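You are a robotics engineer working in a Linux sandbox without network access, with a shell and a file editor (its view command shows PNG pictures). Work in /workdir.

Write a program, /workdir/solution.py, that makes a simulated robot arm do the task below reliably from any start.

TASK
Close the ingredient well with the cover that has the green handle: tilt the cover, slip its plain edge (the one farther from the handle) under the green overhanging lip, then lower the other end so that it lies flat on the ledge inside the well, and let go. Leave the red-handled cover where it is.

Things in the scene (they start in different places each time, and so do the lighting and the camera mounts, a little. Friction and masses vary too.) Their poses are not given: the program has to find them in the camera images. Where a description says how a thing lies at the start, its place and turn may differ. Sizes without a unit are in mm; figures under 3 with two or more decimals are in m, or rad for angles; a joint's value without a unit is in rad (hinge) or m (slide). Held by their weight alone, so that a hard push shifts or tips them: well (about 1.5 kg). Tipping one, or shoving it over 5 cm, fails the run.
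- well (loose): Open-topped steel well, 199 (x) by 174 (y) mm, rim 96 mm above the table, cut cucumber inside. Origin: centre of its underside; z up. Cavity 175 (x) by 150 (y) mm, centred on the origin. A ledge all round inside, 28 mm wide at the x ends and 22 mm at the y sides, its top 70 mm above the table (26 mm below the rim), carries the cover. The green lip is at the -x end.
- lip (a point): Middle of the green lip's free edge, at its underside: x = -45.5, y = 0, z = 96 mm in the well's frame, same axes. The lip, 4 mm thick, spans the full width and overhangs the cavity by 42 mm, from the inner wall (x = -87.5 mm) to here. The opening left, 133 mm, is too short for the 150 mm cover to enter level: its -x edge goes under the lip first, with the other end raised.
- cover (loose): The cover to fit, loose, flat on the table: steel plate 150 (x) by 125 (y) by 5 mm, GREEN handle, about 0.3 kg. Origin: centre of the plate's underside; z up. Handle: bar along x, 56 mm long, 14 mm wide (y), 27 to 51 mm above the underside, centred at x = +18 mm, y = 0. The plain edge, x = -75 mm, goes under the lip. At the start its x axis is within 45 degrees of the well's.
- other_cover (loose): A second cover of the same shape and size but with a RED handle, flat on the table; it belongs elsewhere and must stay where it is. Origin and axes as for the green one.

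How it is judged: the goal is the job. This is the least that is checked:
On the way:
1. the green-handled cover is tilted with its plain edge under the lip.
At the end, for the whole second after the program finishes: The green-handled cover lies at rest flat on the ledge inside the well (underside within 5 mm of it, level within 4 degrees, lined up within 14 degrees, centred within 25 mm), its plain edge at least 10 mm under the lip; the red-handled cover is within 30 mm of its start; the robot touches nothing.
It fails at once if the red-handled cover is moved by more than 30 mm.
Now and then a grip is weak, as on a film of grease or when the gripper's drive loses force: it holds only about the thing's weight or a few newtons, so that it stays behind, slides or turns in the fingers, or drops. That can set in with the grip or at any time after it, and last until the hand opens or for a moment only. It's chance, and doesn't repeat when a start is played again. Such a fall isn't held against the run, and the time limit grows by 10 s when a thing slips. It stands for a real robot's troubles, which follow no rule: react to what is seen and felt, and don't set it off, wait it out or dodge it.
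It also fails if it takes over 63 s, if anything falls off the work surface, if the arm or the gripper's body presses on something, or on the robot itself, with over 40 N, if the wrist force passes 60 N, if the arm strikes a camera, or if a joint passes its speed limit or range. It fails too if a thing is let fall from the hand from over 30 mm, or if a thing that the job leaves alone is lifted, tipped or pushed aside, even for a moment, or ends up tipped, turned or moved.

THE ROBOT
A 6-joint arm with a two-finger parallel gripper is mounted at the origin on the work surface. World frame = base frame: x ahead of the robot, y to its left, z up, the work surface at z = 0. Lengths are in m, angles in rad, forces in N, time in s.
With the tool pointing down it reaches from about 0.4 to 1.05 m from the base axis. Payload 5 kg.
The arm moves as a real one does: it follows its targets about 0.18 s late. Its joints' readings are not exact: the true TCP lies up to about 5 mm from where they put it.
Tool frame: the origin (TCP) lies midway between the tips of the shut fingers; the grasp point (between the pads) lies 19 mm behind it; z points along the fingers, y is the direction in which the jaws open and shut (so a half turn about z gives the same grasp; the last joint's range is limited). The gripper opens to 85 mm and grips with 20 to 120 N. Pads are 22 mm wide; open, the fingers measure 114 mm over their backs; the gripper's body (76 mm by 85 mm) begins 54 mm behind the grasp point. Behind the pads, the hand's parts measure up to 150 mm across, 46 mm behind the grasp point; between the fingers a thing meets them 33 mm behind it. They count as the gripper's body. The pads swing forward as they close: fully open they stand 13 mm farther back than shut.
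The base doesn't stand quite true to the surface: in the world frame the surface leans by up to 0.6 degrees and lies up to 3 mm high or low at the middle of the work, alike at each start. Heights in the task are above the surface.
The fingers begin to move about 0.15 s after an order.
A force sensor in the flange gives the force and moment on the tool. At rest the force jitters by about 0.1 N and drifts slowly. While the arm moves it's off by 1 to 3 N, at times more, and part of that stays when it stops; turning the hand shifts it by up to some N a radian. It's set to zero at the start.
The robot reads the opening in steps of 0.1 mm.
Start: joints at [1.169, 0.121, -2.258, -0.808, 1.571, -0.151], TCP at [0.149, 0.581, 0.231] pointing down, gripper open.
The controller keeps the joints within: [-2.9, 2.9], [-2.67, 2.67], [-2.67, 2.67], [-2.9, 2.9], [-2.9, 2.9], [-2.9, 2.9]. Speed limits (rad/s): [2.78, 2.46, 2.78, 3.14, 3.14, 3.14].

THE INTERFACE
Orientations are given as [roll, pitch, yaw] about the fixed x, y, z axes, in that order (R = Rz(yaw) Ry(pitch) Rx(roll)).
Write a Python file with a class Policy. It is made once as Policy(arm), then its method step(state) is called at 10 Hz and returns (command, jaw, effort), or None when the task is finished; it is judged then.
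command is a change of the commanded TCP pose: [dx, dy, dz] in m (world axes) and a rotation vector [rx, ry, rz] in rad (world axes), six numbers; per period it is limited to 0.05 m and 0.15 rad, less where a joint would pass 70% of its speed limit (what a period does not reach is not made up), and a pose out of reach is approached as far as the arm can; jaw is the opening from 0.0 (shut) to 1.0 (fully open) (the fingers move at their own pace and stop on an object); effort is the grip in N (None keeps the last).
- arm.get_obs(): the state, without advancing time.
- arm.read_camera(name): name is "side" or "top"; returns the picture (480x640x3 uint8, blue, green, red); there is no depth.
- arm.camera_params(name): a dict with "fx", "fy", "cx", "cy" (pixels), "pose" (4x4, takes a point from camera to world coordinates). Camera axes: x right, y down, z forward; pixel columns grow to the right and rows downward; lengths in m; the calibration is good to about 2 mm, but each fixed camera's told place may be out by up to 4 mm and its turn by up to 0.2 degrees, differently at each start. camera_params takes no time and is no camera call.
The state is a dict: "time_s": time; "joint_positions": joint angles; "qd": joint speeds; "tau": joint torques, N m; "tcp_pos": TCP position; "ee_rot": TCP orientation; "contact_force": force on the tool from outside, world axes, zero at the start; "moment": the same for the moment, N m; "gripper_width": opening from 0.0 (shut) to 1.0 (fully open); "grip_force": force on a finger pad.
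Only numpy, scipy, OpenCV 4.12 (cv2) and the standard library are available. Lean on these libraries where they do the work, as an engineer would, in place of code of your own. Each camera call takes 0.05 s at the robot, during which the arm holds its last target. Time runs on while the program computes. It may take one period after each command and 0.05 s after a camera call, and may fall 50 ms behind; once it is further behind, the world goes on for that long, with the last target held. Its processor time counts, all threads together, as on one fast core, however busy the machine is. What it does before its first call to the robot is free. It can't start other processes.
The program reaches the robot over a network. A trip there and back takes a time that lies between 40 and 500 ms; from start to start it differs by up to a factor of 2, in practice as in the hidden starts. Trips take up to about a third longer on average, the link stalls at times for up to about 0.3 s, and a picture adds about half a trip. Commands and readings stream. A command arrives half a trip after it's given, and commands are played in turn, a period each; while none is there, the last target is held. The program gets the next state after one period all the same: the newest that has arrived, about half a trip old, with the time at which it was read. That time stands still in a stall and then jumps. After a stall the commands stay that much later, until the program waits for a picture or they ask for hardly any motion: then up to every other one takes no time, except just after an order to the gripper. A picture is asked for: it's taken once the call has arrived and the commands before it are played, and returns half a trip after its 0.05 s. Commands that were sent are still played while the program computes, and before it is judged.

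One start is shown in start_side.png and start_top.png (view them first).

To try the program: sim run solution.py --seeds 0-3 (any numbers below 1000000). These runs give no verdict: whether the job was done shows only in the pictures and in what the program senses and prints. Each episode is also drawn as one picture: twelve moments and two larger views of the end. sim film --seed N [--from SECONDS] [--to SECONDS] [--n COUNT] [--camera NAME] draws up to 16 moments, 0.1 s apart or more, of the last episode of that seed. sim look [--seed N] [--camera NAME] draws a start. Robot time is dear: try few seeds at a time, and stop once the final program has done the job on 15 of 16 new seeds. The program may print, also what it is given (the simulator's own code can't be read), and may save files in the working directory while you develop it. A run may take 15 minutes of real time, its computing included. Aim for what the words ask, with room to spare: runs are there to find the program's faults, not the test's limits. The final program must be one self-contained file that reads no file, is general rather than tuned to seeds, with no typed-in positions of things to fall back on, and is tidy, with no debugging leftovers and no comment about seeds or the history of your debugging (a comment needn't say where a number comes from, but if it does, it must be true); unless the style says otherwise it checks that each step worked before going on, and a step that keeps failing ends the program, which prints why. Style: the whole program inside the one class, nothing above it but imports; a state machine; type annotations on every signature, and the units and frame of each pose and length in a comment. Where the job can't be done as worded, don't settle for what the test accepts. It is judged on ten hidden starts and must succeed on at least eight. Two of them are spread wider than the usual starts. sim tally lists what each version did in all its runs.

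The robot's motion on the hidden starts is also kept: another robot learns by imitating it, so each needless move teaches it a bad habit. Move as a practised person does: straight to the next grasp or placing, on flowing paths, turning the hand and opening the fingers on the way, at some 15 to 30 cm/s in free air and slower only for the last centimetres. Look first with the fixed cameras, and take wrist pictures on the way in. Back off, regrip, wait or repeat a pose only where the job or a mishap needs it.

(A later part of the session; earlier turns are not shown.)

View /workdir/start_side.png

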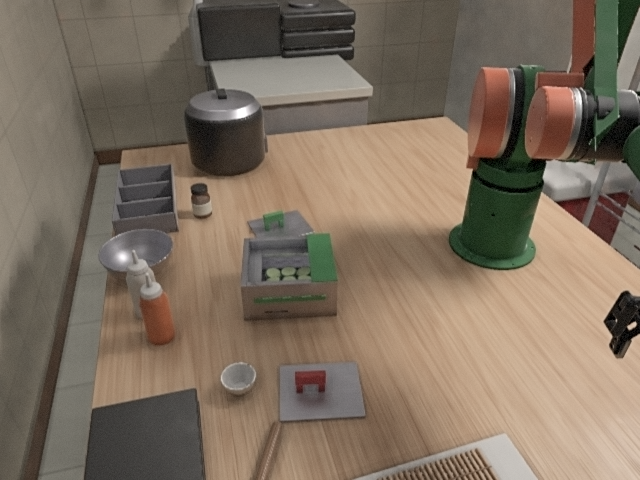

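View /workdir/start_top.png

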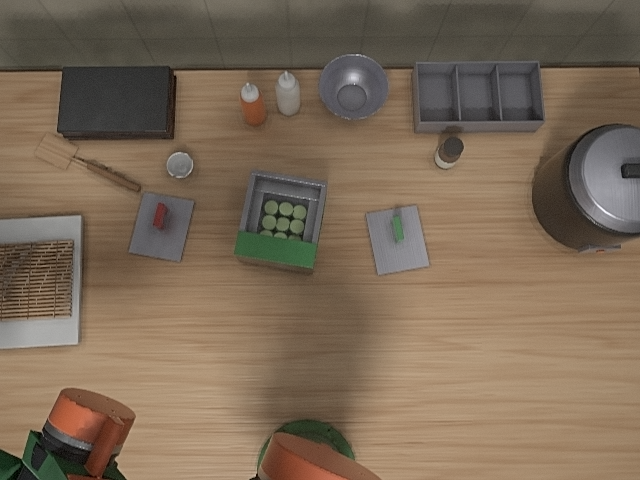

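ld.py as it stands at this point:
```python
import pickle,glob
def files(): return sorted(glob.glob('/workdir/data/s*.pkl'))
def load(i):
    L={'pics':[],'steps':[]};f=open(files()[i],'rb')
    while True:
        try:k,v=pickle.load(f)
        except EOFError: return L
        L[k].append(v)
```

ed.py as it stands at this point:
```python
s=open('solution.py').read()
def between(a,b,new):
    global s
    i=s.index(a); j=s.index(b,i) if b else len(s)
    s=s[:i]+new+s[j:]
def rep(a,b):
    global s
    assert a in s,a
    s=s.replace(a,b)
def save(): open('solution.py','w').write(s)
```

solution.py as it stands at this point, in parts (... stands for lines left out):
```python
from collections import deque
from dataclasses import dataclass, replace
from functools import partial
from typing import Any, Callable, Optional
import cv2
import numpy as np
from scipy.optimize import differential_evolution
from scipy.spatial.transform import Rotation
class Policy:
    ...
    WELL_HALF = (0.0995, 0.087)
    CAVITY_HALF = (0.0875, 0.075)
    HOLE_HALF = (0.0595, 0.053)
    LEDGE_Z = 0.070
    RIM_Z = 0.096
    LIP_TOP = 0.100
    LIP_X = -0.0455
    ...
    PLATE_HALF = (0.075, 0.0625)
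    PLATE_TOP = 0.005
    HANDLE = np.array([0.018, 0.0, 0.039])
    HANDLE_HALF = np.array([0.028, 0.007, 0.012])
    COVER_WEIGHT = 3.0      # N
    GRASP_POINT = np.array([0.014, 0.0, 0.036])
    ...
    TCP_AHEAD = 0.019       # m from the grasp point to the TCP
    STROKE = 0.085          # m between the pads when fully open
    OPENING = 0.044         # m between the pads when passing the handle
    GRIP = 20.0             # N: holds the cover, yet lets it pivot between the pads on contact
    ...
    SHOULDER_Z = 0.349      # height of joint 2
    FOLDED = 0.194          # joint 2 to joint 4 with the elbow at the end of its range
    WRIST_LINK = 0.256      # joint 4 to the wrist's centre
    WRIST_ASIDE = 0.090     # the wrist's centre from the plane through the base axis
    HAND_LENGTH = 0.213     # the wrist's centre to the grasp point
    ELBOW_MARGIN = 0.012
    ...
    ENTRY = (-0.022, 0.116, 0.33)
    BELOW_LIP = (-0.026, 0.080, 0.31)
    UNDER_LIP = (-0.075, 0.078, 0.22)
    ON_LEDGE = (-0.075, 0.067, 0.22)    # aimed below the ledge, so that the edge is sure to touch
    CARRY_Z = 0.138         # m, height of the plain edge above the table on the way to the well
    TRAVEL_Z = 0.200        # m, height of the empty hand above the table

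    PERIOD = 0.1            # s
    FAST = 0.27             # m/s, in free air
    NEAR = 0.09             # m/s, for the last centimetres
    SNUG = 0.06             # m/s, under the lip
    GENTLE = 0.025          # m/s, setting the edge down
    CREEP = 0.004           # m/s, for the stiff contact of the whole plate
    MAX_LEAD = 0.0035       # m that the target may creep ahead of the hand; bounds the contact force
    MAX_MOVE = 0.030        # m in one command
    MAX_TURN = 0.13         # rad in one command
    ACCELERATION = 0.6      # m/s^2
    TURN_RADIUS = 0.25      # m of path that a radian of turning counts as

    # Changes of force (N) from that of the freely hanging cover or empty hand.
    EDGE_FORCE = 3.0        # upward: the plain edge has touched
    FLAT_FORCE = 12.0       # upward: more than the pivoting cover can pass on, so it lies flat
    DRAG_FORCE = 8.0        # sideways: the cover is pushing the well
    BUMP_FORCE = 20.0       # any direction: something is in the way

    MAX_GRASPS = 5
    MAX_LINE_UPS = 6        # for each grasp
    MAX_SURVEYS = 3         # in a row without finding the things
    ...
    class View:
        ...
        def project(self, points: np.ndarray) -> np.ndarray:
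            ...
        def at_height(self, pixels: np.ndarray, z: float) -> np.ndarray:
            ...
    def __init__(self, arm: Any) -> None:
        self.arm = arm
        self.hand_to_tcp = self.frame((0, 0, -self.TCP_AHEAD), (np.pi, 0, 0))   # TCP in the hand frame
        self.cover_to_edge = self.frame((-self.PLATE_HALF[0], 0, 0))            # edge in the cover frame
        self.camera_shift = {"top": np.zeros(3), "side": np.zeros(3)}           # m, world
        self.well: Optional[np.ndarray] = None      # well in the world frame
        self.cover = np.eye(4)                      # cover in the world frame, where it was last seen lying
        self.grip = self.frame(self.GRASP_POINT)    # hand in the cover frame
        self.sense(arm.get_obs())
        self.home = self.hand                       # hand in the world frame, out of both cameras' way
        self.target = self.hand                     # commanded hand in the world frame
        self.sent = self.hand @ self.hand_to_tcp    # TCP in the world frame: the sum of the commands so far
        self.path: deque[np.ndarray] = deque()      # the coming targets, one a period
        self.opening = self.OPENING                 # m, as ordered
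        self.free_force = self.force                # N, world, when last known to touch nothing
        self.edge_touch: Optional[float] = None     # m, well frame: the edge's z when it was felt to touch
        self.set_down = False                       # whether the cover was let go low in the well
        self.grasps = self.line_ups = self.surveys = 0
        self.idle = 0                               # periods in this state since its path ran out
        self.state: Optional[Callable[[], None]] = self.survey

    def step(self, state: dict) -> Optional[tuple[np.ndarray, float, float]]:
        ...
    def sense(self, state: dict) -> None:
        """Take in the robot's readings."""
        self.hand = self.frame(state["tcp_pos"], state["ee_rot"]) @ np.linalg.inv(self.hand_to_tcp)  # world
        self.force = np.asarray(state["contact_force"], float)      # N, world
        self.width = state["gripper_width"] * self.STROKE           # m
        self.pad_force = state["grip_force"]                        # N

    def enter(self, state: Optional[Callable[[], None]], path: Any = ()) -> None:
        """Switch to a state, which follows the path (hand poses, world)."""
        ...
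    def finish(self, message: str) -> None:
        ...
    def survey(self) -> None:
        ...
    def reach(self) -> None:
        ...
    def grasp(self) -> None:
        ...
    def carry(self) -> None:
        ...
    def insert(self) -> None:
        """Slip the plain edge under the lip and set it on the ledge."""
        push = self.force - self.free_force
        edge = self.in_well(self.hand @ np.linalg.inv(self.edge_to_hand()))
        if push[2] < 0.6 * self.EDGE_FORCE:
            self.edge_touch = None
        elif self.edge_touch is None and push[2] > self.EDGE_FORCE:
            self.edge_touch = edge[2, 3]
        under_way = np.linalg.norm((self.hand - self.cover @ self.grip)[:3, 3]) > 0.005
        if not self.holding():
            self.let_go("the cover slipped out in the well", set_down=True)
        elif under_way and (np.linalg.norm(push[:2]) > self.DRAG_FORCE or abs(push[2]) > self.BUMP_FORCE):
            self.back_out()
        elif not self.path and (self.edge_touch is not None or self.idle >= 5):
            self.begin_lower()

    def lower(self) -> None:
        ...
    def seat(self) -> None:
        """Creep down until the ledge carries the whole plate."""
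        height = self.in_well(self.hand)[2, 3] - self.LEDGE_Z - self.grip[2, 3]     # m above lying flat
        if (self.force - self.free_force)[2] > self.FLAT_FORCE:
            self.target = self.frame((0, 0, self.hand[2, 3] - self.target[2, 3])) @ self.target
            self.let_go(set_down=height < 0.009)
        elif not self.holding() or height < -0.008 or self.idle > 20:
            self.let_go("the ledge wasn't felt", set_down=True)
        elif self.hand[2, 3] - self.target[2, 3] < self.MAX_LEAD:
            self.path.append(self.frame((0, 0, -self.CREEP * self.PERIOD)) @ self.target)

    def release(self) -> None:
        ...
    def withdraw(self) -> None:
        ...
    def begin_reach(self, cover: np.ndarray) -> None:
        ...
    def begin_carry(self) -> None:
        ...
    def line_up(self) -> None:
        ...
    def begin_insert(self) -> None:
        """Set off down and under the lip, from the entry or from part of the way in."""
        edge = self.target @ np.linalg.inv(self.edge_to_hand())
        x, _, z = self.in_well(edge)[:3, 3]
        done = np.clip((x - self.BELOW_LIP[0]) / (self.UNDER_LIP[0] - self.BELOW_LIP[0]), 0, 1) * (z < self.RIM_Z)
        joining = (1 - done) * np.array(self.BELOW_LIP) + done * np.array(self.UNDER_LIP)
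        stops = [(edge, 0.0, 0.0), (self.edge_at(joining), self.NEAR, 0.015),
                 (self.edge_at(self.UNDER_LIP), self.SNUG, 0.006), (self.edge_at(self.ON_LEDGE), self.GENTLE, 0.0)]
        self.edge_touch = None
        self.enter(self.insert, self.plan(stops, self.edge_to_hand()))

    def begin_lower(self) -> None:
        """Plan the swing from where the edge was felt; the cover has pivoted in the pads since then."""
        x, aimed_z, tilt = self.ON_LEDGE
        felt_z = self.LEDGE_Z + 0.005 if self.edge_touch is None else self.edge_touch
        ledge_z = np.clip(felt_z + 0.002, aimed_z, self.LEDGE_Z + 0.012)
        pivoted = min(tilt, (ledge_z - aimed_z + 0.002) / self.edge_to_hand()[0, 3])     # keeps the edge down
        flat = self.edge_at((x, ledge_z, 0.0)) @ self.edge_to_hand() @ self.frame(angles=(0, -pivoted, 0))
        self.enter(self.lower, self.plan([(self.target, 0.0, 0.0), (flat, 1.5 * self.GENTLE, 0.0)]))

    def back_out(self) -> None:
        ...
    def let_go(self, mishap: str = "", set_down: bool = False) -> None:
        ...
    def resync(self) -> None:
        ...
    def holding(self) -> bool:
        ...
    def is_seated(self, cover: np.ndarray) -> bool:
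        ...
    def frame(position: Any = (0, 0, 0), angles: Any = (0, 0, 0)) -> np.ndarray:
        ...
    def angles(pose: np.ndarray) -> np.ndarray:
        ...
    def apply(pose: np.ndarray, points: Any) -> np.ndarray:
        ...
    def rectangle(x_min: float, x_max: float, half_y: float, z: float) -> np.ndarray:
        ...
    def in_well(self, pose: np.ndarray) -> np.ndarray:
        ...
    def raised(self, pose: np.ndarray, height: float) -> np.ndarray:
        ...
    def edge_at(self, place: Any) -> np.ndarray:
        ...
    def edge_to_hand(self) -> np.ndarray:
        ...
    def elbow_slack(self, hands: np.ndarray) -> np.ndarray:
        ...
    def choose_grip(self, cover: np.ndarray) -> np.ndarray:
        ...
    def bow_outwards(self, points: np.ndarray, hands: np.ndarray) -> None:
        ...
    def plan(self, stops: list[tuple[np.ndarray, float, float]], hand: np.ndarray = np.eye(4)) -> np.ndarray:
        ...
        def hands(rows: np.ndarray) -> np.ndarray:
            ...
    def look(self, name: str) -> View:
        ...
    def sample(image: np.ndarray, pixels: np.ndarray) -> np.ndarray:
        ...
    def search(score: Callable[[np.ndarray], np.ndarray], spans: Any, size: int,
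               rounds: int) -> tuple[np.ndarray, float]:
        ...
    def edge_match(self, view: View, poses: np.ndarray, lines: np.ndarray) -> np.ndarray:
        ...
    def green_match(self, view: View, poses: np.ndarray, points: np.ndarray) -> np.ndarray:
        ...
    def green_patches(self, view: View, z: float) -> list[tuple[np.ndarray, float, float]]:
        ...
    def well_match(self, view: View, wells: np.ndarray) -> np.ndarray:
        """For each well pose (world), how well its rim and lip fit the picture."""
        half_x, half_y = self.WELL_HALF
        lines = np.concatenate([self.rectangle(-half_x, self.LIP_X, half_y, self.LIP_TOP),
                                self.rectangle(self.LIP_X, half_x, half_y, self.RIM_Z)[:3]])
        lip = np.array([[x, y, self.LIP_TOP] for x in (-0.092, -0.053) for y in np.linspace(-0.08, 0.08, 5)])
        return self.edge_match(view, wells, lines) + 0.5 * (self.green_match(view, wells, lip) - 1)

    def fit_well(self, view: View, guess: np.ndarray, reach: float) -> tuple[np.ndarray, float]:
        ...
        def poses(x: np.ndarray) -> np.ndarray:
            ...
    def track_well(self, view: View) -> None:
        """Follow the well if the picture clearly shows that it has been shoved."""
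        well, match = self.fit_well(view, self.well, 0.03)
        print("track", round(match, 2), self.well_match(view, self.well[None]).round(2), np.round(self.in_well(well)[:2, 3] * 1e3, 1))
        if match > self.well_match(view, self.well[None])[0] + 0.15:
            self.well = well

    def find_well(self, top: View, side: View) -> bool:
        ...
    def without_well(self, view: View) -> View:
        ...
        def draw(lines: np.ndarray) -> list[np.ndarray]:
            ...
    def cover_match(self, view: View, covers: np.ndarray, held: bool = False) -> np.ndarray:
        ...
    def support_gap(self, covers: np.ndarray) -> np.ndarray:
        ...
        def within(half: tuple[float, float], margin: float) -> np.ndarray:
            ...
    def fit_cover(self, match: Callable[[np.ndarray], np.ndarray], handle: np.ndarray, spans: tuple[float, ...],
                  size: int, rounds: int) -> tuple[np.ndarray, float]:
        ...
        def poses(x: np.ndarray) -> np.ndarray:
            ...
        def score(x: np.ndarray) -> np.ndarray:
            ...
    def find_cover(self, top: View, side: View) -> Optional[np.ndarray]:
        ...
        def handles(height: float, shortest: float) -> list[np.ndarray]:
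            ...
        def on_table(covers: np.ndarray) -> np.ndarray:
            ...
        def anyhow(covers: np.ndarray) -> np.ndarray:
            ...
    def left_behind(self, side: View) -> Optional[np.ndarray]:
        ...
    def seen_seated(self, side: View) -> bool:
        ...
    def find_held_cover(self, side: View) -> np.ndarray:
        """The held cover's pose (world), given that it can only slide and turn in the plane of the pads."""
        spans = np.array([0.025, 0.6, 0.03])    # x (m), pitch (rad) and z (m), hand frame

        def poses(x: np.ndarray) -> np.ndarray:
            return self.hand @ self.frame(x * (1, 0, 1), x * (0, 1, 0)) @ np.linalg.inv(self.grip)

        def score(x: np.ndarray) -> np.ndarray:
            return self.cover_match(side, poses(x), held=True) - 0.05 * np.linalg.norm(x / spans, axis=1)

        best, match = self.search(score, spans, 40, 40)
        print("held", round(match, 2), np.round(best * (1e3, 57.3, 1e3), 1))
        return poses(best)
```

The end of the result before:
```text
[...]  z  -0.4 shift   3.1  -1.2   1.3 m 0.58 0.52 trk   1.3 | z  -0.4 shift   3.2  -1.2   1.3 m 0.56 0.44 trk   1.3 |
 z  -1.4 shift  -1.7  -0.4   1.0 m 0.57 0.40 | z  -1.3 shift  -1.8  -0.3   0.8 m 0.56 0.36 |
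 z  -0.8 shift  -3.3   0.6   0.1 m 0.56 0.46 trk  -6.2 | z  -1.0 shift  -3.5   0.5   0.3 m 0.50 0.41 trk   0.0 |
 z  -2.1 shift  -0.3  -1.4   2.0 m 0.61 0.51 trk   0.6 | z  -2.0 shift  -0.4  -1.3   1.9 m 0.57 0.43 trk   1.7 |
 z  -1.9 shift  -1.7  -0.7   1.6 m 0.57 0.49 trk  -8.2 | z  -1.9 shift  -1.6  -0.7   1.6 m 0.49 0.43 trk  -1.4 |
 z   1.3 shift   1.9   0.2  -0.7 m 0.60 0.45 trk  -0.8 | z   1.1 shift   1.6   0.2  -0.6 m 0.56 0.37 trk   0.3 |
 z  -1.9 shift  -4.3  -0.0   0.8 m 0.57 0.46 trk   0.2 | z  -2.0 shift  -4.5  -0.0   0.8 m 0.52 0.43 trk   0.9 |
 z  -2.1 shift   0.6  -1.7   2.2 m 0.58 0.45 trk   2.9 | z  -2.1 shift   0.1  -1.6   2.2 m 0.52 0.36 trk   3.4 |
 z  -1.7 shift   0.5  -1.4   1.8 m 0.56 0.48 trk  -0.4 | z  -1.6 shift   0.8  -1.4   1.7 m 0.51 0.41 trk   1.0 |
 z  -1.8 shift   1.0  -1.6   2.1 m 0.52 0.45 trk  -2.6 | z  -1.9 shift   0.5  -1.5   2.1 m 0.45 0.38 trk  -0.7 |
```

```bash
cd /workdir; cat > t10.py <<'E'
from ld import *
from solution import Policy as P
import numpy as np,sys
for i in range(int(sys.argv[1]),len(files())):
    S=load(i)['steps'];n=[s['state'] for s in S]
    if 'seat' not in n: continue
    k=n.index('lower');j=k-1
    while n[j-1]=='insert': j-=1
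    f0=S[j+1]['st']['contact_force'][2];s=S[k];W=np.linalg.inv(s['well']);E=np.linalg.inv(P.frame((.075,0,0))@s['grip'])
    ez=[(W@q['hand']@E)[2,3]*1e3 for q in S];fz=[q['st']['contact_force'][2]-f0 for q in S]
    free=[m for m in range(j,k+1) if fz[m]<1.8][-1];r=n.index('release',k);se=n.index('seat')
    flat=(W@S[r]['hand'])[2,3]*1e3-s['grip'][2,3]*1e3
    print(i,'gripz %.1f pitch %.1f lastfree %.1f felt %.1f flat %.1f  margin %.1f  plateau %.1f noise %.1f lat %.1f creep %.1fs peak %.0f'%(s['grip'][2,3]*1e3,np.degrees(P.angles(s['grip'])[1]),ez[free],ez[free+1],flat,ez[free]-flat,max(fz[k:se]),max(fz[j:free]),max(np.linalg.norm((q['st']['contact_force']-S[j+1]['st']['contact_force'])[:2]) for q in S[j:k+1]),(r-se)/10,max(fz[r:r+6])))
E
python3 t10.py 6
```

```text
6 gripz 39.7 pitch 4.6 lastfree 69.8 felt 67.6 flat 68.7  margin 1.1  plateau 6.4 noise 1.0 lat 1.6 creep 0.8s peak 35
7 gripz 38.2 pitch 7.7 lastfree 73.8 felt 71.6 flat 71.9  margin 2.0  plateau 5.7 noise 1.9 lat 2.1 creep 1.0s peak 30
8 gripz 37.1 pitch -0.3 lastfree 71.1 felt 67.5 flat 70.8  margin 0.2  plateau 5.6 noise 1.2 lat 1.5 creep 0.5s peak 34
9 gripz 40.4 pitch -0.8 lastfree 71.4 felt 67.8 flat 70.5  margin 0.9  plateau 6.0 noise 0.2 lat 1.8 creep 0.4s peak 23
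10 gripz 36.0 pitch 0.0 lastfree 74.4 felt 71.2 flat 74.3  margin 0.1  plateau 4.7 noise 3.9 lat 1.2 creep 0.4s peak 25
12 gripz 45.6 pitch 0.5 lastfree 67.4 felt 65.8 flat 67.6  margin -0.2  plateau 4.4 noise 1.4 lat 1.6 creep 0.6s peak 28
14 gripz 42.1 pitch 12.6 lastfree 68.8 felt 66.8 flat 66.7  margin 2.1  plateau 5.8 noise 1.0 lat 1.5 creep 1.1s peak 35
15 gripz 38.2 pitch -0.8 lastfree 71.4 felt 67.9 flat 69.9  margin 1.4  plateau 5.4 noise 0.7 lat 1.9 creep 0.6s peak 31
16 gripz 45.2 pitch 1.5 lastfree 72.0 felt 66.0 flat 66.8  margin 5.2  plateau 5.5 noise 1.8 lat 1.0 creep 0.9s peak 34
17 gripz 39.3 pitch -1.9 lastfree 68.4 felt 66.2 flat 66.5  margin 1.9  plateau 6.0 noise 1.8 lat 1.1 creep 1.1s peak 27
18 gripz 36.1 pitch -0.6 lastfree 72.7 felt 68.3 flat 71.6  margin 1.1  plateau 6.3 noise 1.1 lat 1.3 creep 0.4s peak 25
19 gripz 37.0 pitch -0.1 lastfree 71.0 felt 67.6 flat 69.7  margin 1.4  plateau 7.6 noise 1.3 lat 1.7 creep 0.9s peak 33
20 gripz 35.3 pitch 14.1 lastfree 74.7 felt 71.6 flat 73.4  margin 1.3  plateau 7.1 noise 1.3 lat 1.1 creep 0.8s peak 52
21 gripz 44.6 pitch -0.8 lastfree 68.0 felt 66.1 flat 66.8  margin 1.1  plateau 6.4 noise 1.9 lat 1.8 creep 0.9s peak 31
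```

```bash
cd /workdir; python3 - <<'E'
import re
from ed import *
rep('''                                self.rectangle(self.LIP_X, half_x, half_y, self.RIM_Z)[:3]])''','''                                self.rectangle(self.LIP_X, half_x, half_y, self.RIM_Z)[:3],
                                self.rectangle(self.LIP_X, *self.CAVITY_HALF, self.RIM_Z)[:3]])''')
rep("[0] + 0.15:","[0] + 0.12:")
rep('''        self.edge_touch: Optional[float] = None     # m, well frame: the edge's z when it was felt to touch
''','''        self.edge_free_z = self.RIM_Z               # m, well frame: the plain edge when last felt to hang free
''')
rep('''        edge = self.in_well(self.hand @ np.linalg.inv(self.edge_to_hand()))
''','')
between("        if push[2] < 0.6 *","        under_way",'''        if push[2] < 0.6 * self.EDGE_FORCE:
            self.edge_free_z = self.in_well(self.hand @ np.linalg.inv(self.edge_to_hand()))[2, 3]
''')
rep('''        elif not self.path and (self.edge_touch is not None or self.idle >= 5):
            self.begin_lower()
''','''        elif not self.path and push[2] > self.EDGE_FORCE:
            self.begin_lower(min(self.edge_free_z + 0.0015, self.LEDGE_Z + 0.012))
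        elif self.idle >= 6:
            self.begin_lower(self.LEDGE_Z + 0.006)
''')
rep("        self.edge_touch = None\n","        self.edge_free_z = self.RIM_Z\n")
between("    def begin_lower","        flat =",'''    def begin_lower(self, ledge_z: float) -> None:
        """Plan the swing down to lying flat at ledge_z (m, well frame), which errs on the high side."""
        x, aimed_z, tilt = self.ON_LEDGE
        # The cover has pivoted in the pads since its edge touched; turning the hand that much less keeps it down.
        pivoted = np.clip((ledge_z - aimed_z + 0.001) / self.edge_to_hand()[0, 3], 0, tilt)
''')
rep("MAX_LEAD = 0.0035 ","MAX_LEAD = 0.0025 ")
rep("FLAT_FORCE = 12.0","FLAT_FORCE = 11.0")
rep("elif self.hand[2, 3] - self.target[2, 3] < self.MAX_LEAD:","elif self.fresh and self.hand[2, 3] - self.target[2, 3] < self.MAX_LEAD:")
rep('''        self.pad_force = state["grip_force"]                        # N
''','''        self.pad_force = state["grip_force"]                        # N
        self.fresh = state["time_s"] > self.read_at + 0.5 * self.PERIOD     # false while the link stalls
        self.read_at = state["time_s"]
''')
rep("        self.sense(arm.get_obs())\n","        self.read_at = 0.0                          # s, time of the newest readings\n        self.sense(arm.get_obs())\n")
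rep("or self.idle > 20:","or self.idle > 30:")
between("        best, match = self.search(score, spans, 40, 40)",None,'''        best, _ = self.search(score, spans, 40, 40)
        # A small shift is as likely to be the camera's error as a slip, so it is only half believed.
        return poses(best * np.clip(np.linalg.norm(best / (0.012, 0.12, 0.018)), 0.5, 1))
''')
import ed
ed.s=re.sub(r'\n *print\("(fit|track|behind|seated|held)".*','',ed.s)
save()
E
awk 'length>120{print FILENAME":"FNR": "length}' solution.py; cat solution.py
```

```text
solution.py:143: 122
solution.py:532: 121
from collections import deque
from dataclasses import dataclass, replace
from functools import partial
from typing import Any, Callable, Optional

import cv2
import numpy as np
from scipy.optimize import differential_evolution
from scipy.spatial.transform import Rotation


class Policy:
    """Fits the green-handled cover into the ingredient well.

    A state machine: each state is a method that runs once a period and may queue a path.
        survey -> reach -> grasp -> carry -> insert -> lower -> seat -> release -> withdraw
    A blocked insertion goes back to carry. A lost cover goes to release and withdraw, which looks
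    for it and leads to reach again, by way of survey if the side camera alone can't place it.

    Lengths are in m, angles in rad, forces in N, times in s; poses are 4x4 matrices. Frames:
        world  the robot's base
        well   centre of the well's underside, z up, lip at -x
        cover  centre of the plate's underside, z up, plain edge at -x
        edge   the cover's frame moved to the middle of its plain edge
        hand   the grasp point between the pads, z towards the wrist, y along the jaws' travel
    """

    # The well (m, well frame).
    WELL_HALF = (0.0995, 0.087)
    CAVITY_HALF = (0.0875, 0.075)
    HOLE_HALF = (0.0595, 0.053)
    LEDGE_Z = 0.070
    RIM_Z = 0.096
    LIP_TOP = 0.100
    LIP_X = -0.0455

    # The cover (m, cover frame).
    PLATE_HALF = (0.075, 0.0625)
    PLATE_TOP = 0.005
    HANDLE = np.array([0.018, 0.0, 0.039])
    HANDLE_HALF = np.array([0.028, 0.007, 0.012])
    COVER_WEIGHT = 3.0      # N
    GRASP_POINT = np.array([0.014, 0.0, 0.036])

    # The gripper.
    TCP_AHEAD = 0.019       # m from the grasp point to the TCP
    STROKE = 0.085          # m between the pads when fully open
    OPENING = 0.044         # m between the pads when passing the handle
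    GRIP = 20.0             # N: holds the cover, yet lets it pivot between the pads on contact

    # The arm (m), fitted to its joint readings.
    SHOULDER_Z = 0.349      # height of joint 2
    FOLDED = 0.194          # joint 2 to joint 4 with the elbow at the end of its range
    WRIST_LINK = 0.256      # joint 4 to the wrist's centre
    WRIST_ASIDE = 0.090     # the wrist's centre from the plane through the base axis
    HAND_LENGTH = 0.213     # the wrist's centre to the grasp point
    ELBOW_MARGIN = 0.012

    # The plain edge's way in: its x and z (m, well frame) and the cover's tilt (rad).
    ENTRY = (-0.022, 0.116, 0.33)
    BELOW_LIP = (-0.026, 0.080, 0.31)
    UNDER_LIP = (-0.075, 0.078, 0.22)
    ON_LEDGE = (-0.075, 0.067, 0.22)    # aimed below the ledge, so that the edge is sure to touch
    CARRY_Z = 0.138         # m, height of the plain edge above the table on the way to the well
    TRAVEL_Z = 0.200        # m, height of the empty hand above the table

    PERIOD = 0.1            # s
    FAST = 0.27             # m/s, in free air
    NEAR = 0.09             # m/s, for the last centimetres
    SNUG = 0.06             # m/s, under the lip
    GENTLE = 0.025          # m/s, setting the edge down
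    CREEP = 0.004           # m/s, for the stiff contact of the whole plate
    MAX_LEAD = 0.0025       # m that the target may creep ahead of the hand; bounds the contact force
    MAX_MOVE = 0.030        # m in one command
    MAX_TURN = 0.13         # rad in one command
    ACCELERATION = 0.6      # m/s^2
    TURN_RADIUS = 0.25      # m of path that a radian of turning counts as

    # Changes of force (N) from that of the freely hanging cover or empty hand.
    EDGE_FORCE = 3.0        # upward: the plain edge has touched
    FLAT_FORCE = 11.0       # upward: more than the pivoting cover can pass on, so it lies flat
    DRAG_FORCE = 8.0        # sideways: the cover is pushing the well
    BUMP_FORCE = 20.0       # any direction: something is in the way

    MAX_GRASPS = 5
    MAX_LINE_UPS = 6        # for each grasp
    MAX_SURVEYS = 3         # in a row without finding the things

    @dataclass
    class View:
        """One picture, reduced to the maps that the models are matched against."""

        lens: np.ndarray    # 3x3 camera matrix, pixels
        pose: np.ndarray    # camera in the world frame, m
        green: np.ndarray   # per pixel, the share by which green exceeds red and blue
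        edges: np.ndarray   # per pixel, edge strength times (cos, sin) of twice its normal's angle

        def project(self, points: np.ndarray) -> np.ndarray:
            """Pixels of points (m, world)."""
            rays = (points - self.pose[:3, 3]) @ (self.pose[:3, :3] @ self.lens.T)
            return rays[..., :2] / rays[..., 2:]

        def at_height(self, pixels: np.ndarray, z: float) -> np.ndarray:
            """Points (m, world) where the pixels' rays meet the height z (m, world)."""
            rays = np.c_[pixels, np.ones(len(pixels))] @ (self.pose[:3, :3] @ np.linalg.inv(self.lens)).T
            return self.pose[:3, 3] + rays * ((z - self.pose[2, 3]) / rays[:, 2:])

    def __init__(self, arm: Any) -> None:
        self.arm = arm
        self.hand_to_tcp = self.frame((0, 0, -self.TCP_AHEAD), (np.pi, 0, 0))   # TCP in the hand frame
        self.cover_to_edge = self.frame((-self.PLATE_HALF[0], 0, 0))            # edge in the cover frame
        self.camera_shift = {"top": np.zeros(3), "side": np.zeros(3)}           # m, world
        self.well: Optional[np.ndarray] = None      # well in the world frame
        self.cover = np.eye(4)                      # cover in the world frame, where it was last seen lying
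        self.grip = self.frame(self.GRASP_POINT)    # hand in the cover frame
        self.read_at = 0.0                          # s, time of the newest readings
        self.sense(arm.get_obs())
        self.home = self.hand                       # hand in the world frame, out of both cameras' way
        self.target = self.hand                     # commanded hand in the world frame
        self.sent = self.hand @ self.hand_to_tcp    # TCP in the world frame: the sum of the commands so far
        self.path: deque[np.ndarray] = deque()      # the coming targets, one a period
        self.opening = self.OPENING                 # m, as ordered
        self.free_force = self.force                # N, world, when last known to touch nothing
        self.edge_free_z = self.RIM_Z               # m, well frame: the plain edge when last felt to hang free
        self.set_down = False                       # whether the cover was let go low in the well
        self.grasps = self.line_ups = self.surveys = 0
        self.idle = 0                               # periods in this state since its path ran out
        self.state: Optional[Callable[[], None]] = self.survey

    def step(self, state: dict) -> Optional[tuple[np.ndarray, float, float]]:
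        """Run the present state and send the next target of its path."""
        self.sense(state)
        self.state()
        if self.state is None:
            return None
        if self.path:
            self.target = self.path.popleft()
        else:
            self.idle += 1
        goal = self.target @ self.hand_to_tcp
        move = goal[:3, 3] - self.sent[:3, 3]
        turn = Rotation.from_matrix(goal[:3, :3] @ self.sent[:3, :3].T).as_rotvec()
        command = np.r_[move, turn] / max(1.0, np.linalg.norm(move) / self.MAX_MOVE, np.linalg.norm(turn) / self.MAX_TURN)
        self.sent[:3, 3] += command[:3]
        self.sent[:3, :3] = Rotation.from_rotvec(command[3:]).as_matrix() @ self.sent[:3, :3]
        return command, self.opening / self.STROKE, self.GRIP

    def sense(self, state: dict) -> None:
        """Take in the robot's readings."""
        self.hand = self.frame(state["tcp_pos"], state["ee_rot"]) @ np.linalg.inv(self.hand_to_tcp)  # world
        self.force = np.asarray(state["contact_force"], float)      # N, world
        self.width = state["gripper_width"] * self.STROKE           # m
        self.pad_force = state["grip_force"]                        # N
        self.fresh = state["time_s"] > self.read_at + 0.5 * self.PERIOD     # false while the link stalls
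        self.read_at = state["time_s"]

    def enter(self, state: Optional[Callable[[], None]], path: Any = ()) -> None:
        """Switch to a state, which follows the path (hand poses, world)."""
        self.state, self.path, self.idle = state, deque(path), 0

    def finish(self, message: str) -> None:
        """End the program and say why."""
        print(message)
        self.enter(None)

    # ---------------------------------------------------------------- states

    def survey(self) -> None:
        """With the arm out of the way, find the well and the cover with both cameras."""
        if self.path:
            return
        top, side = self.look("top"), self.look("side")
        cover = self.find_cover(top, side) if self.find_well(top, side) else None
        self.surveys = self.surveys + 1 if cover is None else 0
        if self.surveys >= self.MAX_SURVEYS:
            self.finish(f"Stopped: can't find the {'well' if self.well is None else 'green-handled cover'}.")
        elif cover is not None and self.is_seated(cover):
            self.finish("Done: the cover lies on the ledge, under the lip.")
        elif cover is not None:
            self.begin_reach(cover)

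    def reach(self) -> None:
        """Bring the open fingers down over the handle."""
        if np.linalg.norm(self.force - self.free_force) > self.BUMP_FORCE:
            self.target = self.hand
            self.let_go("the hand met something on its way to the handle")
        elif not self.path:
            self.opening = 0.0
            # Rising a little as the pads close keeps them from pressing the cover down.
            self.enter(self.grasp, [self.target, self.frame((0, 0, 0.0012)) @ self.target])

    def grasp(self) -> None:
        """Wait for the pads to press on the handle."""
        if self.width > 0.7 * self.OPENING:
            self.free_force = self.force - (0, 0, self.COVER_WEIGHT)
        if abs(self.width - 2 * self.HANDLE_HALF[1]) < 0.004 and self.pad_force > 0.5 * self.GRIP:
            self.begin_carry()
        elif self.idle > 18:
            self.resync()
            self.let_go("no firm grip on the handle")

    def carry(self) -> None:
        """Take the cover, tilted, to just above the opening, and see how it sits in the hand."""
        if not self.holding():
            self.let_go("the cover slipped out on the way")
        elif self.idle >= 1:
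            self.line_up()

    def insert(self) -> None:
        """Slip the plain edge under the lip and set it on the ledge."""
        push = self.force - self.free_force
        if push[2] < 0.6 * self.EDGE_FORCE:
            self.edge_free_z = self.in_well(self.hand @ np.linalg.inv(self.edge_to_hand()))[2, 3]
        under_way = np.linalg.norm((self.hand - self.cover @ self.grip)[:3, 3]) > 0.005
        if not self.holding():
            self.let_go("the cover slipped out in the well", set_down=True)
        elif under_way and (np.linalg.norm(push[:2]) > self.DRAG_FORCE or abs(push[2]) > self.BUMP_FORCE):
            self.back_out()
        elif not self.path and push[2] > self.EDGE_FORCE:
            self.begin_lower(min(self.edge_free_z + 0.0015, self.LEDGE_Z + 0.012))
        elif self.idle >= 6:
            self.begin_lower(self.LEDGE_Z + 0.006)

    def lower(self) -> None:
        """Swing the raised end down about the plain edge, to just above the ledge."""
        if not self.holding():
            self.let_go("the cover slipped out in the well", set_down=True)
        elif not self.path or (self.force - self.free_force)[2] > self.FLAT_FORCE:
            self.enter(self.seat)
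            self.seat()

    def seat(self) -> None:
        """Creep down until the ledge carries the whole plate."""
        height = self.in_well(self.hand)[2, 3] - self.LEDGE_Z - self.grip[2, 3]     # m above lying flat
        if (self.force - self.free_force)[2] > self.FLAT_FORCE:
            self.target = self.frame((0, 0, self.hand[2, 3] - self.target[2, 3])) @ self.target
            self.let_go(set_down=height < 0.009)
        elif not self.holding() or height < -0.008 or self.idle > 30:
            self.let_go("the ledge wasn't felt", set_down=True)
        elif self.fresh and self.hand[2, 3] - self.target[2, 3] < self.MAX_LEAD:
            self.path.append(self.frame((0, 0, -self.CREEP * self.PERIOD)) @ self.target)

    def release(self) -> None:
        """Wait for the fingers to open, then draw them up off the handle."""
        if self.width > 0.6 * self.OPENING and not self.path:
            rise = np.clip(self.TRAVEL_Z - self.in_well(self.target)[2, 3], 0, 0.04)
            clear = self.target @ self.frame((0, 0, rise))
            stops = [(self.target, 0.0, 0.0), (clear, self.FAST, 0.02),
                     (self.raised(clear, self.TRAVEL_Z), self.FAST, 0.0)]
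            self.enter(self.withdraw, self.plan(stops))
        elif self.idle > 30:
            self.finish("Stopped: the fingers don't open.")

    def withdraw(self) -> None:
        """Once the hand is clear, see where the cover is."""
        if self.path:
            return
        side = self.without_well(self.look("side"))
        if self.set_down and self.seen_seated(side):
            self.finish("Done: the cover lies on the ledge, under the lip.")
        elif (cover := self.left_behind(side)) is not None:
            self.begin_reach(cover)
        else:
            self.enter(self.survey, self.plan([(self.target, 0.0, 0.0), (self.home, self.FAST, 0.0)]))

    # ---------------------------------------------------------------- transitions

    def begin_reach(self, cover: np.ndarray) -> None:
        """Set off for the handle of the cover at this pose (world)."""
        self.cover, self.grip = cover, self.choose_grip(cover)
        self.grasps, self.line_ups, self.free_force = self.grasps + 1, 0, self.force
        grasp = cover @ self.grip
        yaw_from_arm = self.angles(grasp)[2] - np.arctan2(grasp[1, 3], grasp[0, 3])
        if self.grasps > self.MAX_GRASPS:
            return self.finish(f"Stopped: the cover still isn't in place after {self.MAX_GRASPS} grasps.")
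        if grasp[2, 2] < 0.5 or abs(yaw_from_arm) > 2.7 or self.elbow_slack(grasp) < 0 or np.hypot(*grasp[:2, 3]) > 1:
            return self.finish("Stopped: the cover lies where the hand can't take it by the handle.")
        before = grasp @ self.frame((0, 0, 0.03))
        above = self.raised(grasp @ self.frame((0, 0, 0.08)), self.TRAVEL_Z)
        stops = [(self.target, 0.0, 0.0), (above, self.FAST, 0.11),
                 (before, self.FAST, 0.0), (grasp, self.NEAR, 0.0)]
        self.enter(self.reach, self.plan(stops))

    def begin_carry(self) -> None:
        """Set off for the entry, first drawing the plain edge out if it is under the lip."""
        edge = self.target @ np.linalg.inv(self.edge_to_hand())
        stops = [(edge, 0.0, 0.0)]
< truncated lines 290-479 >
...--------- vision

    def look(self, name: str) -> View:
        """Take a picture with a fixed camera."""
        image = self.arm.read_camera(name).astype(np.float32) + 8.0
        params = self.arm.camera_params(name)
        lens = np.array([[params["fx"], 0, params["cx"]], [0, params["fy"], params["cy"]], [0, 0, 1]])
        pose = self.frame(self.camera_shift[name]) @ params["pose"]
        blue, green, red = cv2.split(cv2.GaussianBlur(image, (0, 0), 0.7))
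        greenness = np.minimum(green - blue, green - (red - 0.3 * blue) / 0.7) / green    # low for yellowish cucumber
        xx = yy = xy = 0.0
        for channel in (np.log(blue + green + red), 3 * (red - blue) / (red + blue), 2 * greenness):
            dx, dy = (cv2.Sobel(channel, cv2.CV_32F, *order, scale=1 / 8) for order in ((1, 0), (0, 1)))
            xx, yy, xy = xx + dx * dx, yy + dy * dy, xy + dx * dy
        strength = np.sqrt(xx + yy)
        edges = cv2.merge([xx - yy, 2 * xy]) / ((strength + 0.02) * (strength + 0.12))[..., None]
        return self.View(lens, pose, greenness, cv2.GaussianBlur(edges, (0, 0), 0.6))

    @staticmethod
    def sample(image: np.ndarray, pixels: np.ndarray) -> np.ndarray:
        """Interpolated values of an image at pixels shaped (poses, points, 2)."""
        return cv2.remap(image, pixels.astype(np.float32), None, cv2.INTER_LINEAR)

    @staticmethod
    def search(score: Callable[[np.ndarray], np.ndarray], spans: Any, size: int,
               rounds: int) -> tuple[np.ndarray, float]:
        """The parameters, each within plus or minus its span, with the highest score, and that score."""
        best = differential_evolution(lambda x: -score(x.T), [(-span, span) for span in spans], popsize=size,
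                                      maxiter=rounds, strategy="randtobest1bin", mutation=(0.4, 0.9),
                                      recombination=0.9, tol=1e-3, polish=False, vectorized=True,
                                      updating="deferred", rng=0)
        return best.x, -best.fun

    def edge_match(self, view: View, poses: np.ndarray, lines: np.ndarray) -> np.ndarray:
        """For each pose (world), how well a model's lines (m, its own frame) lie on the picture's edges."""
        starts, ends = (view.project(self.apply(poses, lines[:, end])) for end in (0, 1))
        along = np.linspace(0.05, 0.95, 14)[:, None]
        run = ends - starts
        pixels = starts[:, :, None] + along * run[:, :, None]
        found = self.sample(view.edges, pixels.reshape(len(poses), -1, 2)).reshape(pixels.shape).mean(axis=2)
        twice = 2 * np.arctan2(run[..., 1], run[..., 0])
        return -(found[..., 0] * np.cos(twice) + found[..., 1] * np.sin(twice)).mean(axis=1)

    def green_match(self, view: View, poses: np.ndarray, points: np.ndarray) -> np.ndarray:
        """For each pose (world), the share of a model's points (m, its own frame) that look green."""
        greenness = self.sample(view.green, view.project(self.apply(poses, points)))
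        return np.clip((greenness - 0.03) / 0.11, 0, 1).mean(axis=1)

    def green_patches(self, view: View, z: float) -> list[tuple[np.ndarray, float, float]]:
        """Pose (world, x along it), length and width (m) of each green patch, taken to be at height z (m, world).

        A second, lower threshold adds the patches that glare has washed out.
        """
        patches = []
        for threshold in (0.17, 0.07):
            mask = cv2.morphologyEx((view.green > threshold).astype(np.uint8), cv2.MORPH_OPEN, np.ones((3, 3), np.uint8))
            for contour in cv2.findContours(mask, cv2.RETR_EXTERNAL, cv2.CHAIN_APPROX_NONE)[0]:
                centre, sides, degrees = cv2.minAreaRect(view.at_height(contour[:, 0], z)[:, :2].astype(np.float32))
                heading = np.radians(degrees + (90 if sides[1] > sides[0] else 0))
                if not any(np.linalg.norm(pose[:2, 3] - centre) < 0.006 and length > 0.75 * max(sides)
                           for pose, length, _ in patches):
                    patches.append((self.frame((*centre, z), (0, 0, heading)), max(sides), min(sides)))
        return patches

    def well_match(self, view: View, wells: np.ndarray) -> np.ndarray:
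        """For each well pose (world), how well its rim and lip fit the picture."""
        half_x, half_y = self.WELL_HALF
        lines = np.concatenate([self.rectangle(-half_x, self.LIP_X, half_y, self.LIP_TOP),
                                self.rectangle(self.LIP_X, half_x, half_y, self.RIM_Z)[:3],
                                self.rectangle(self.LIP_X, *self.CAVITY_HALF, self.RIM_Z)[:3]])
        lip = np.array([[x, y, self.LIP_TOP] for x in (-0.092, -0.053) for y in np.linspace(-0.08, 0.08, 5)])
        return self.edge_match(view, wells, lines) + 0.5 * (self.green_match(view, wells, lip) - 1)

    def fit_well(self, view: View, guess: np.ndarray, reach: float) -> tuple[np.ndarray, float]:
        """The well's pose (world), within reach (m) of a guess and at its height, and its match."""
        def poses(x: np.ndarray) -> np.ndarray:
            return guess @ self.frame(x * (1, 1, 0), x * (0, 0, 1))

        best, match = self.search(lambda x: self.well_match(view, poses(x)), (reach, reach, 0.12), 12, 30)
        return poses(best), match

    def track_well(self, view: View) -> None:
        """Follow the well if the picture clearly shows that it has been shoved."""
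        well, match = self.fit_well(view, self.well, 0.03)
        if match > self.well_match(view, self.well[None])[0] + 0.12:
            self.well = well

    def find_well(self, top: View, side: View) -> bool:
        """Locate the well; the first time, also shift the cameras so that they agree on it."""
        if self.well is not None:
            self.track_well(top)
            return True
        fits = [self.fit_well(top, patch @ self.frame(angles=(0, 0, turn))
                              @ self.frame(((self.WELL_HALF[0] - self.LIP_X) / 2, 0, -self.LIP_TOP)), 0.015)
                for patch, length, width in self.green_patches(top, self.LIP_TOP)
                if 0.15 < length < 0.20 and 0.04 < width < 0.09 for turn in (-np.pi / 2, np.pi / 2)]
        from_top, match = max(fits, key=lambda fit: fit[1], default=(None, 0.0))
        if match < 0.15:
            return False
        from_side, match = self.fit_well(side, from_top, 0.03)
        if match < 0.15:
            from_side = from_top

        # Least squares: the rim's centre is near both lines of sight and near its nominal height.
        rim = np.array([0, 0, self.RIM_Z])
        sights = []
        for name, view, fit in (("top", top, from_top), ("side", side, from_side)):
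            seen = fit[:3, 3] + rim
            ray = seen - view.pose[:3, 3]
            sights.append((name, view, seen, np.eye(3) - np.outer(ray, ray) / (ray @ ray)))
        centre = np.linalg.solve(sum(across for *_, across in sights) + np.diag([0, 0, 1.0]),
                                 sum(across @ seen for *_, seen, across in sights) + rim)
        for name, view, seen, across in sights:
            self.camera_shift[name] = across @ (centre - seen)
            view.pose[:3, 3] += self.camera_shift[name]
        self.well = self.frame(centre - rim, self.angles(from_top))
        return True

    def without_well(self, view: View) -> View:
        """The view with the well's own edges and its green lip played down."""
        def draw(lines: np.ndarray) -> list[np.ndarray]:
            return list(np.round(view.project(self.apply(self.well, lines))).astype(np.int32))

        (out_x, out_y), (in_x, in_y) = self.WELL_HALF, self.CAVITY_HALF
        lip = self.rectangle(-out_x, self.LIP_X, out_y, self.LIP_TOP)
        rim = [self.rectangle(self.LIP_X, x, y, self.RIM_Z) for x, y in ((out_x, out_y), (in_x, in_y))]
        weight = cv2.polylines(np.ones_like(view.green), draw(np.concatenate([lip, *rim])), False, 0.25, 3)
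        ceiling = cv2.fillPoly(np.ones_like(view.green), draw(lip[None, :, 0]), 0.06)
        return replace(view, edges=view.edges * weight[..., None],
                       green=np.minimum(view.green, cv2.erode(ceiling, np.ones((5, 5), np.uint8))))

    def cover_match(self, view: View, covers: np.ndarray, held: bool = False) -> np.ndarray:
        """For each cover pose (world), how well it fits the picture; if held, a finger hides the bar's middle."""
        half_x, half_y = self.PLATE_HALF
        (middle, _, level), (long, wide, high) = self.HANDLE, self.HANDLE_HALF
        plate = self.rectangle(-half_x, half_x, half_y, 0.7 * self.PLATE_TOP)
        ends = np.array([[(middle + x, 0, 0.012), (middle + x, 0, level + high)] for x in (-long, long)])
        handle = np.concatenate([self.rectangle(middle - long, middle + long, wide, level + high), ends])
        green = [(middle + x, 0, z) for x in (-0.022, 0.022) for z in np.linspace(0.010, 0.048, 6)]
        if not held:
            green += [(middle + x, y, level + z) for x in np.linspace(-0.025, 0.025, 5)
                      for y in (-0.004, 0.004) for z in (-0.009, 0.010)]
        return (self.edge_match(view, covers, plate) + (0.2 if held else 0.5) * self.edge_match(view, covers, handle)
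                + 0.5 * (self.green_match(view, covers, np.array(green)) - 1))

    def support_gap(self, covers: np.ndarray) -> np.ndarray:
        """For each cover pose (world), how far (m) it floats above the table and the well; negative if it cuts in."""
        sides = self.rectangle(-self.PLATE_HALF[0], *self.PLATE_HALF, 0.0)
        outline = np.linspace(sides[:, 0], sides[:, 1], 20, endpoint=False).reshape(-1, 3)
        x, y, z = np.moveaxis(self.apply(self.in_well(covers), outline), -1, 0)

        def within(half: tuple[float, float], margin: float) -> np.ndarray:
            return (np.abs(x) < half[0] + margin) & (np.abs(y) < half[1] + margin)

        floor = np.select([~within(self.WELL_HALF, -0.002),
                           (x < self.LIP_X) & (z > self.RIM_Z - 0.003),
                           ~within(self.CAVITY_HALF, 0.002),
                           ~within(self.HOLE_HALF, 0.002)], [0.0, self.LIP_TOP, self.RIM_Z, self.LEDGE_Z], 0.0)
        return (z - floor).min(axis=1)

    def fit_cover(self, match: Callable[[np.ndarray], np.ndarray], handle: np.ndarray, spans: tuple[float, ...],
                  size: int, rounds: int) -> tuple[np.ndarray, float]:
        """The resting cover's pose (world) and its match, searched about a guess of its handle's pose (world).

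        The spans are the search's reach in x, y, z (m) and roll, pitch, yaw (rad), in the guess's frame.
        """
        free = np.flatnonzero(spans)

        def poses(x: np.ndarray) -> np.ndarray:
            offset = x @ np.eye(6)[free]
            return handle @ self.frame(offset[..., :3], offset[..., 3:]) @ self.frame(-self.HANDLE)

        def score(x: np.ndarray) -> np.ndarray:
            covers = poses(x)
            return match(covers) - 0.1 * np.minimum((self.support_gap(covers) / 0.015) ** 2, 1)

        best, best_score = self.search(score, np.array(spans)[free], size, rounds)
        return poses(best), best_score

    def find_cover(self, top: View, side: View) -> Optional[np.ndarray]:
        """The cover's pose (world): flat on the table or, after a mishap, however it lies."""
        top, side = self.without_well(top), self.without_well(side)

        def handles(height: float, shortest: float) -> list[np.ndarray]:
            """Green patches (world) at a height (m) above the table, headed as the well is, the likeliest first."""
            patches = sorted(self.green_patches(top, self.well[2, 3] + height),
                             key=lambda patch: abs(patch[1] - 2 * self.HANDLE_HALF[0]))
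            return [patch @ self.frame(angles=(0, 0, np.pi * (self.in_well(patch)[0, 0] < 0)))
                    for patch, length, width in patches if shortest < length < 0.09 and width < 0.05]

        def on_table(covers: np.ndarray) -> np.ndarray:
            """The top camera is enough here, so it counts for nothing if the side camera can't see the cover."""
            return (self.cover_match(top, covers) + np.maximum(self.cover_match(side, covers), 0)) / 2

        def anyhow(covers: np.ndarray) -> np.ndarray:
            return (self.cover_match(top, covers) + self.cover_match(side, covers)) / 2

        searches = [(on_table, handle @ self.frame(angles=(0, 0, turn)), (0.012, 0.012, 0.008, 0, 0, 0.4), 12, 35)
                    for turn in ((0, np.pi) if self.grasps else (0,)) for handle in handles(self.HANDLE[2], 0.03)]
        if self.grasps:
            guesses = [handle for handle in handles(self.RIM_Z, 0.02)
                       if min(np.linalg.norm((handle - near)[:2, 3]) for near in (self.well, self.cover)) < 0.25]
            guesses.append(self.well @ self.frame((-0.05, 0, 0.13)))    # over the lip it makes no patch of its own
            searches += [(anyhow, guess, (0.04, 0.04, 0.06, 0.9, 0.9, 0.7), 25, 70) for guess in guesses]
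        cover, best = None, -np.inf
        for search in searches:
            pose, match = self.fit_cover(*search)
            if match > max(best, 0.17 if search[0] is on_table else 0.03):
                cover, best = pose, match
            if best > 0.42:
                break
        return cover

    def left_behind(self, side: View) -> Optional[np.ndarray]:
        """The cover's pose (world) if it lies flat on the table close to where it was grasped."""
        if self.in_well(self.cover)[2, 3] > 0.01:
            return None
        cover, match = self.fit_cover(partial(self.cover_match, side), self.cover @ self.frame(self.HANDLE),
                                      (0.04, 0.04, 0, 0, 0, 0.35), 25, 45)
        return cover if match > 0.22 else None

    def seen_seated(self, side: View) -> bool:
        """Whether the side camera shows the cover in its place."""
        handle = self.well @ self.frame(self.HANDLE + (0, 0, self.LEDGE_Z))
        cover, match = self.fit_cover(partial(self.cover_match, side), handle, (0.03, 0.03, 0, 0, 0.25, 0.15), 15, 40)
        return match > -0.15 and self.is_seated(cover)

    def find_held_cover(self, side: View) -> np.ndarray:
        """The held cover's pose (world), given that it can only slide and turn in the plane of the pads."""
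        spans = np.array([0.025, 0.6, 0.03])    # x (m), pitch (rad) and z (m), hand frame

        def poses(x: np.ndarray) -> np.ndarray:
            return self.hand @ self.frame(x * (1, 0, 1), x * (0, 1, 0)) @ np.linalg.inv(self.grip)

        def score(x: np.ndarray) -> np.ndarray:
            return self.cover_match(side, poses(x), held=True) - 0.05 * np.linalg.norm(x / spans, axis=1)

        best, _ = self.search(score, spans, 40, 40)
        # A small shift is as likely to be the camera's error as a slip, so it is only half believed.
        return poses(best * np.clip(np.linalg.norm(best / (0.012, 0.12, 0.018)), 0.5, 1))
```

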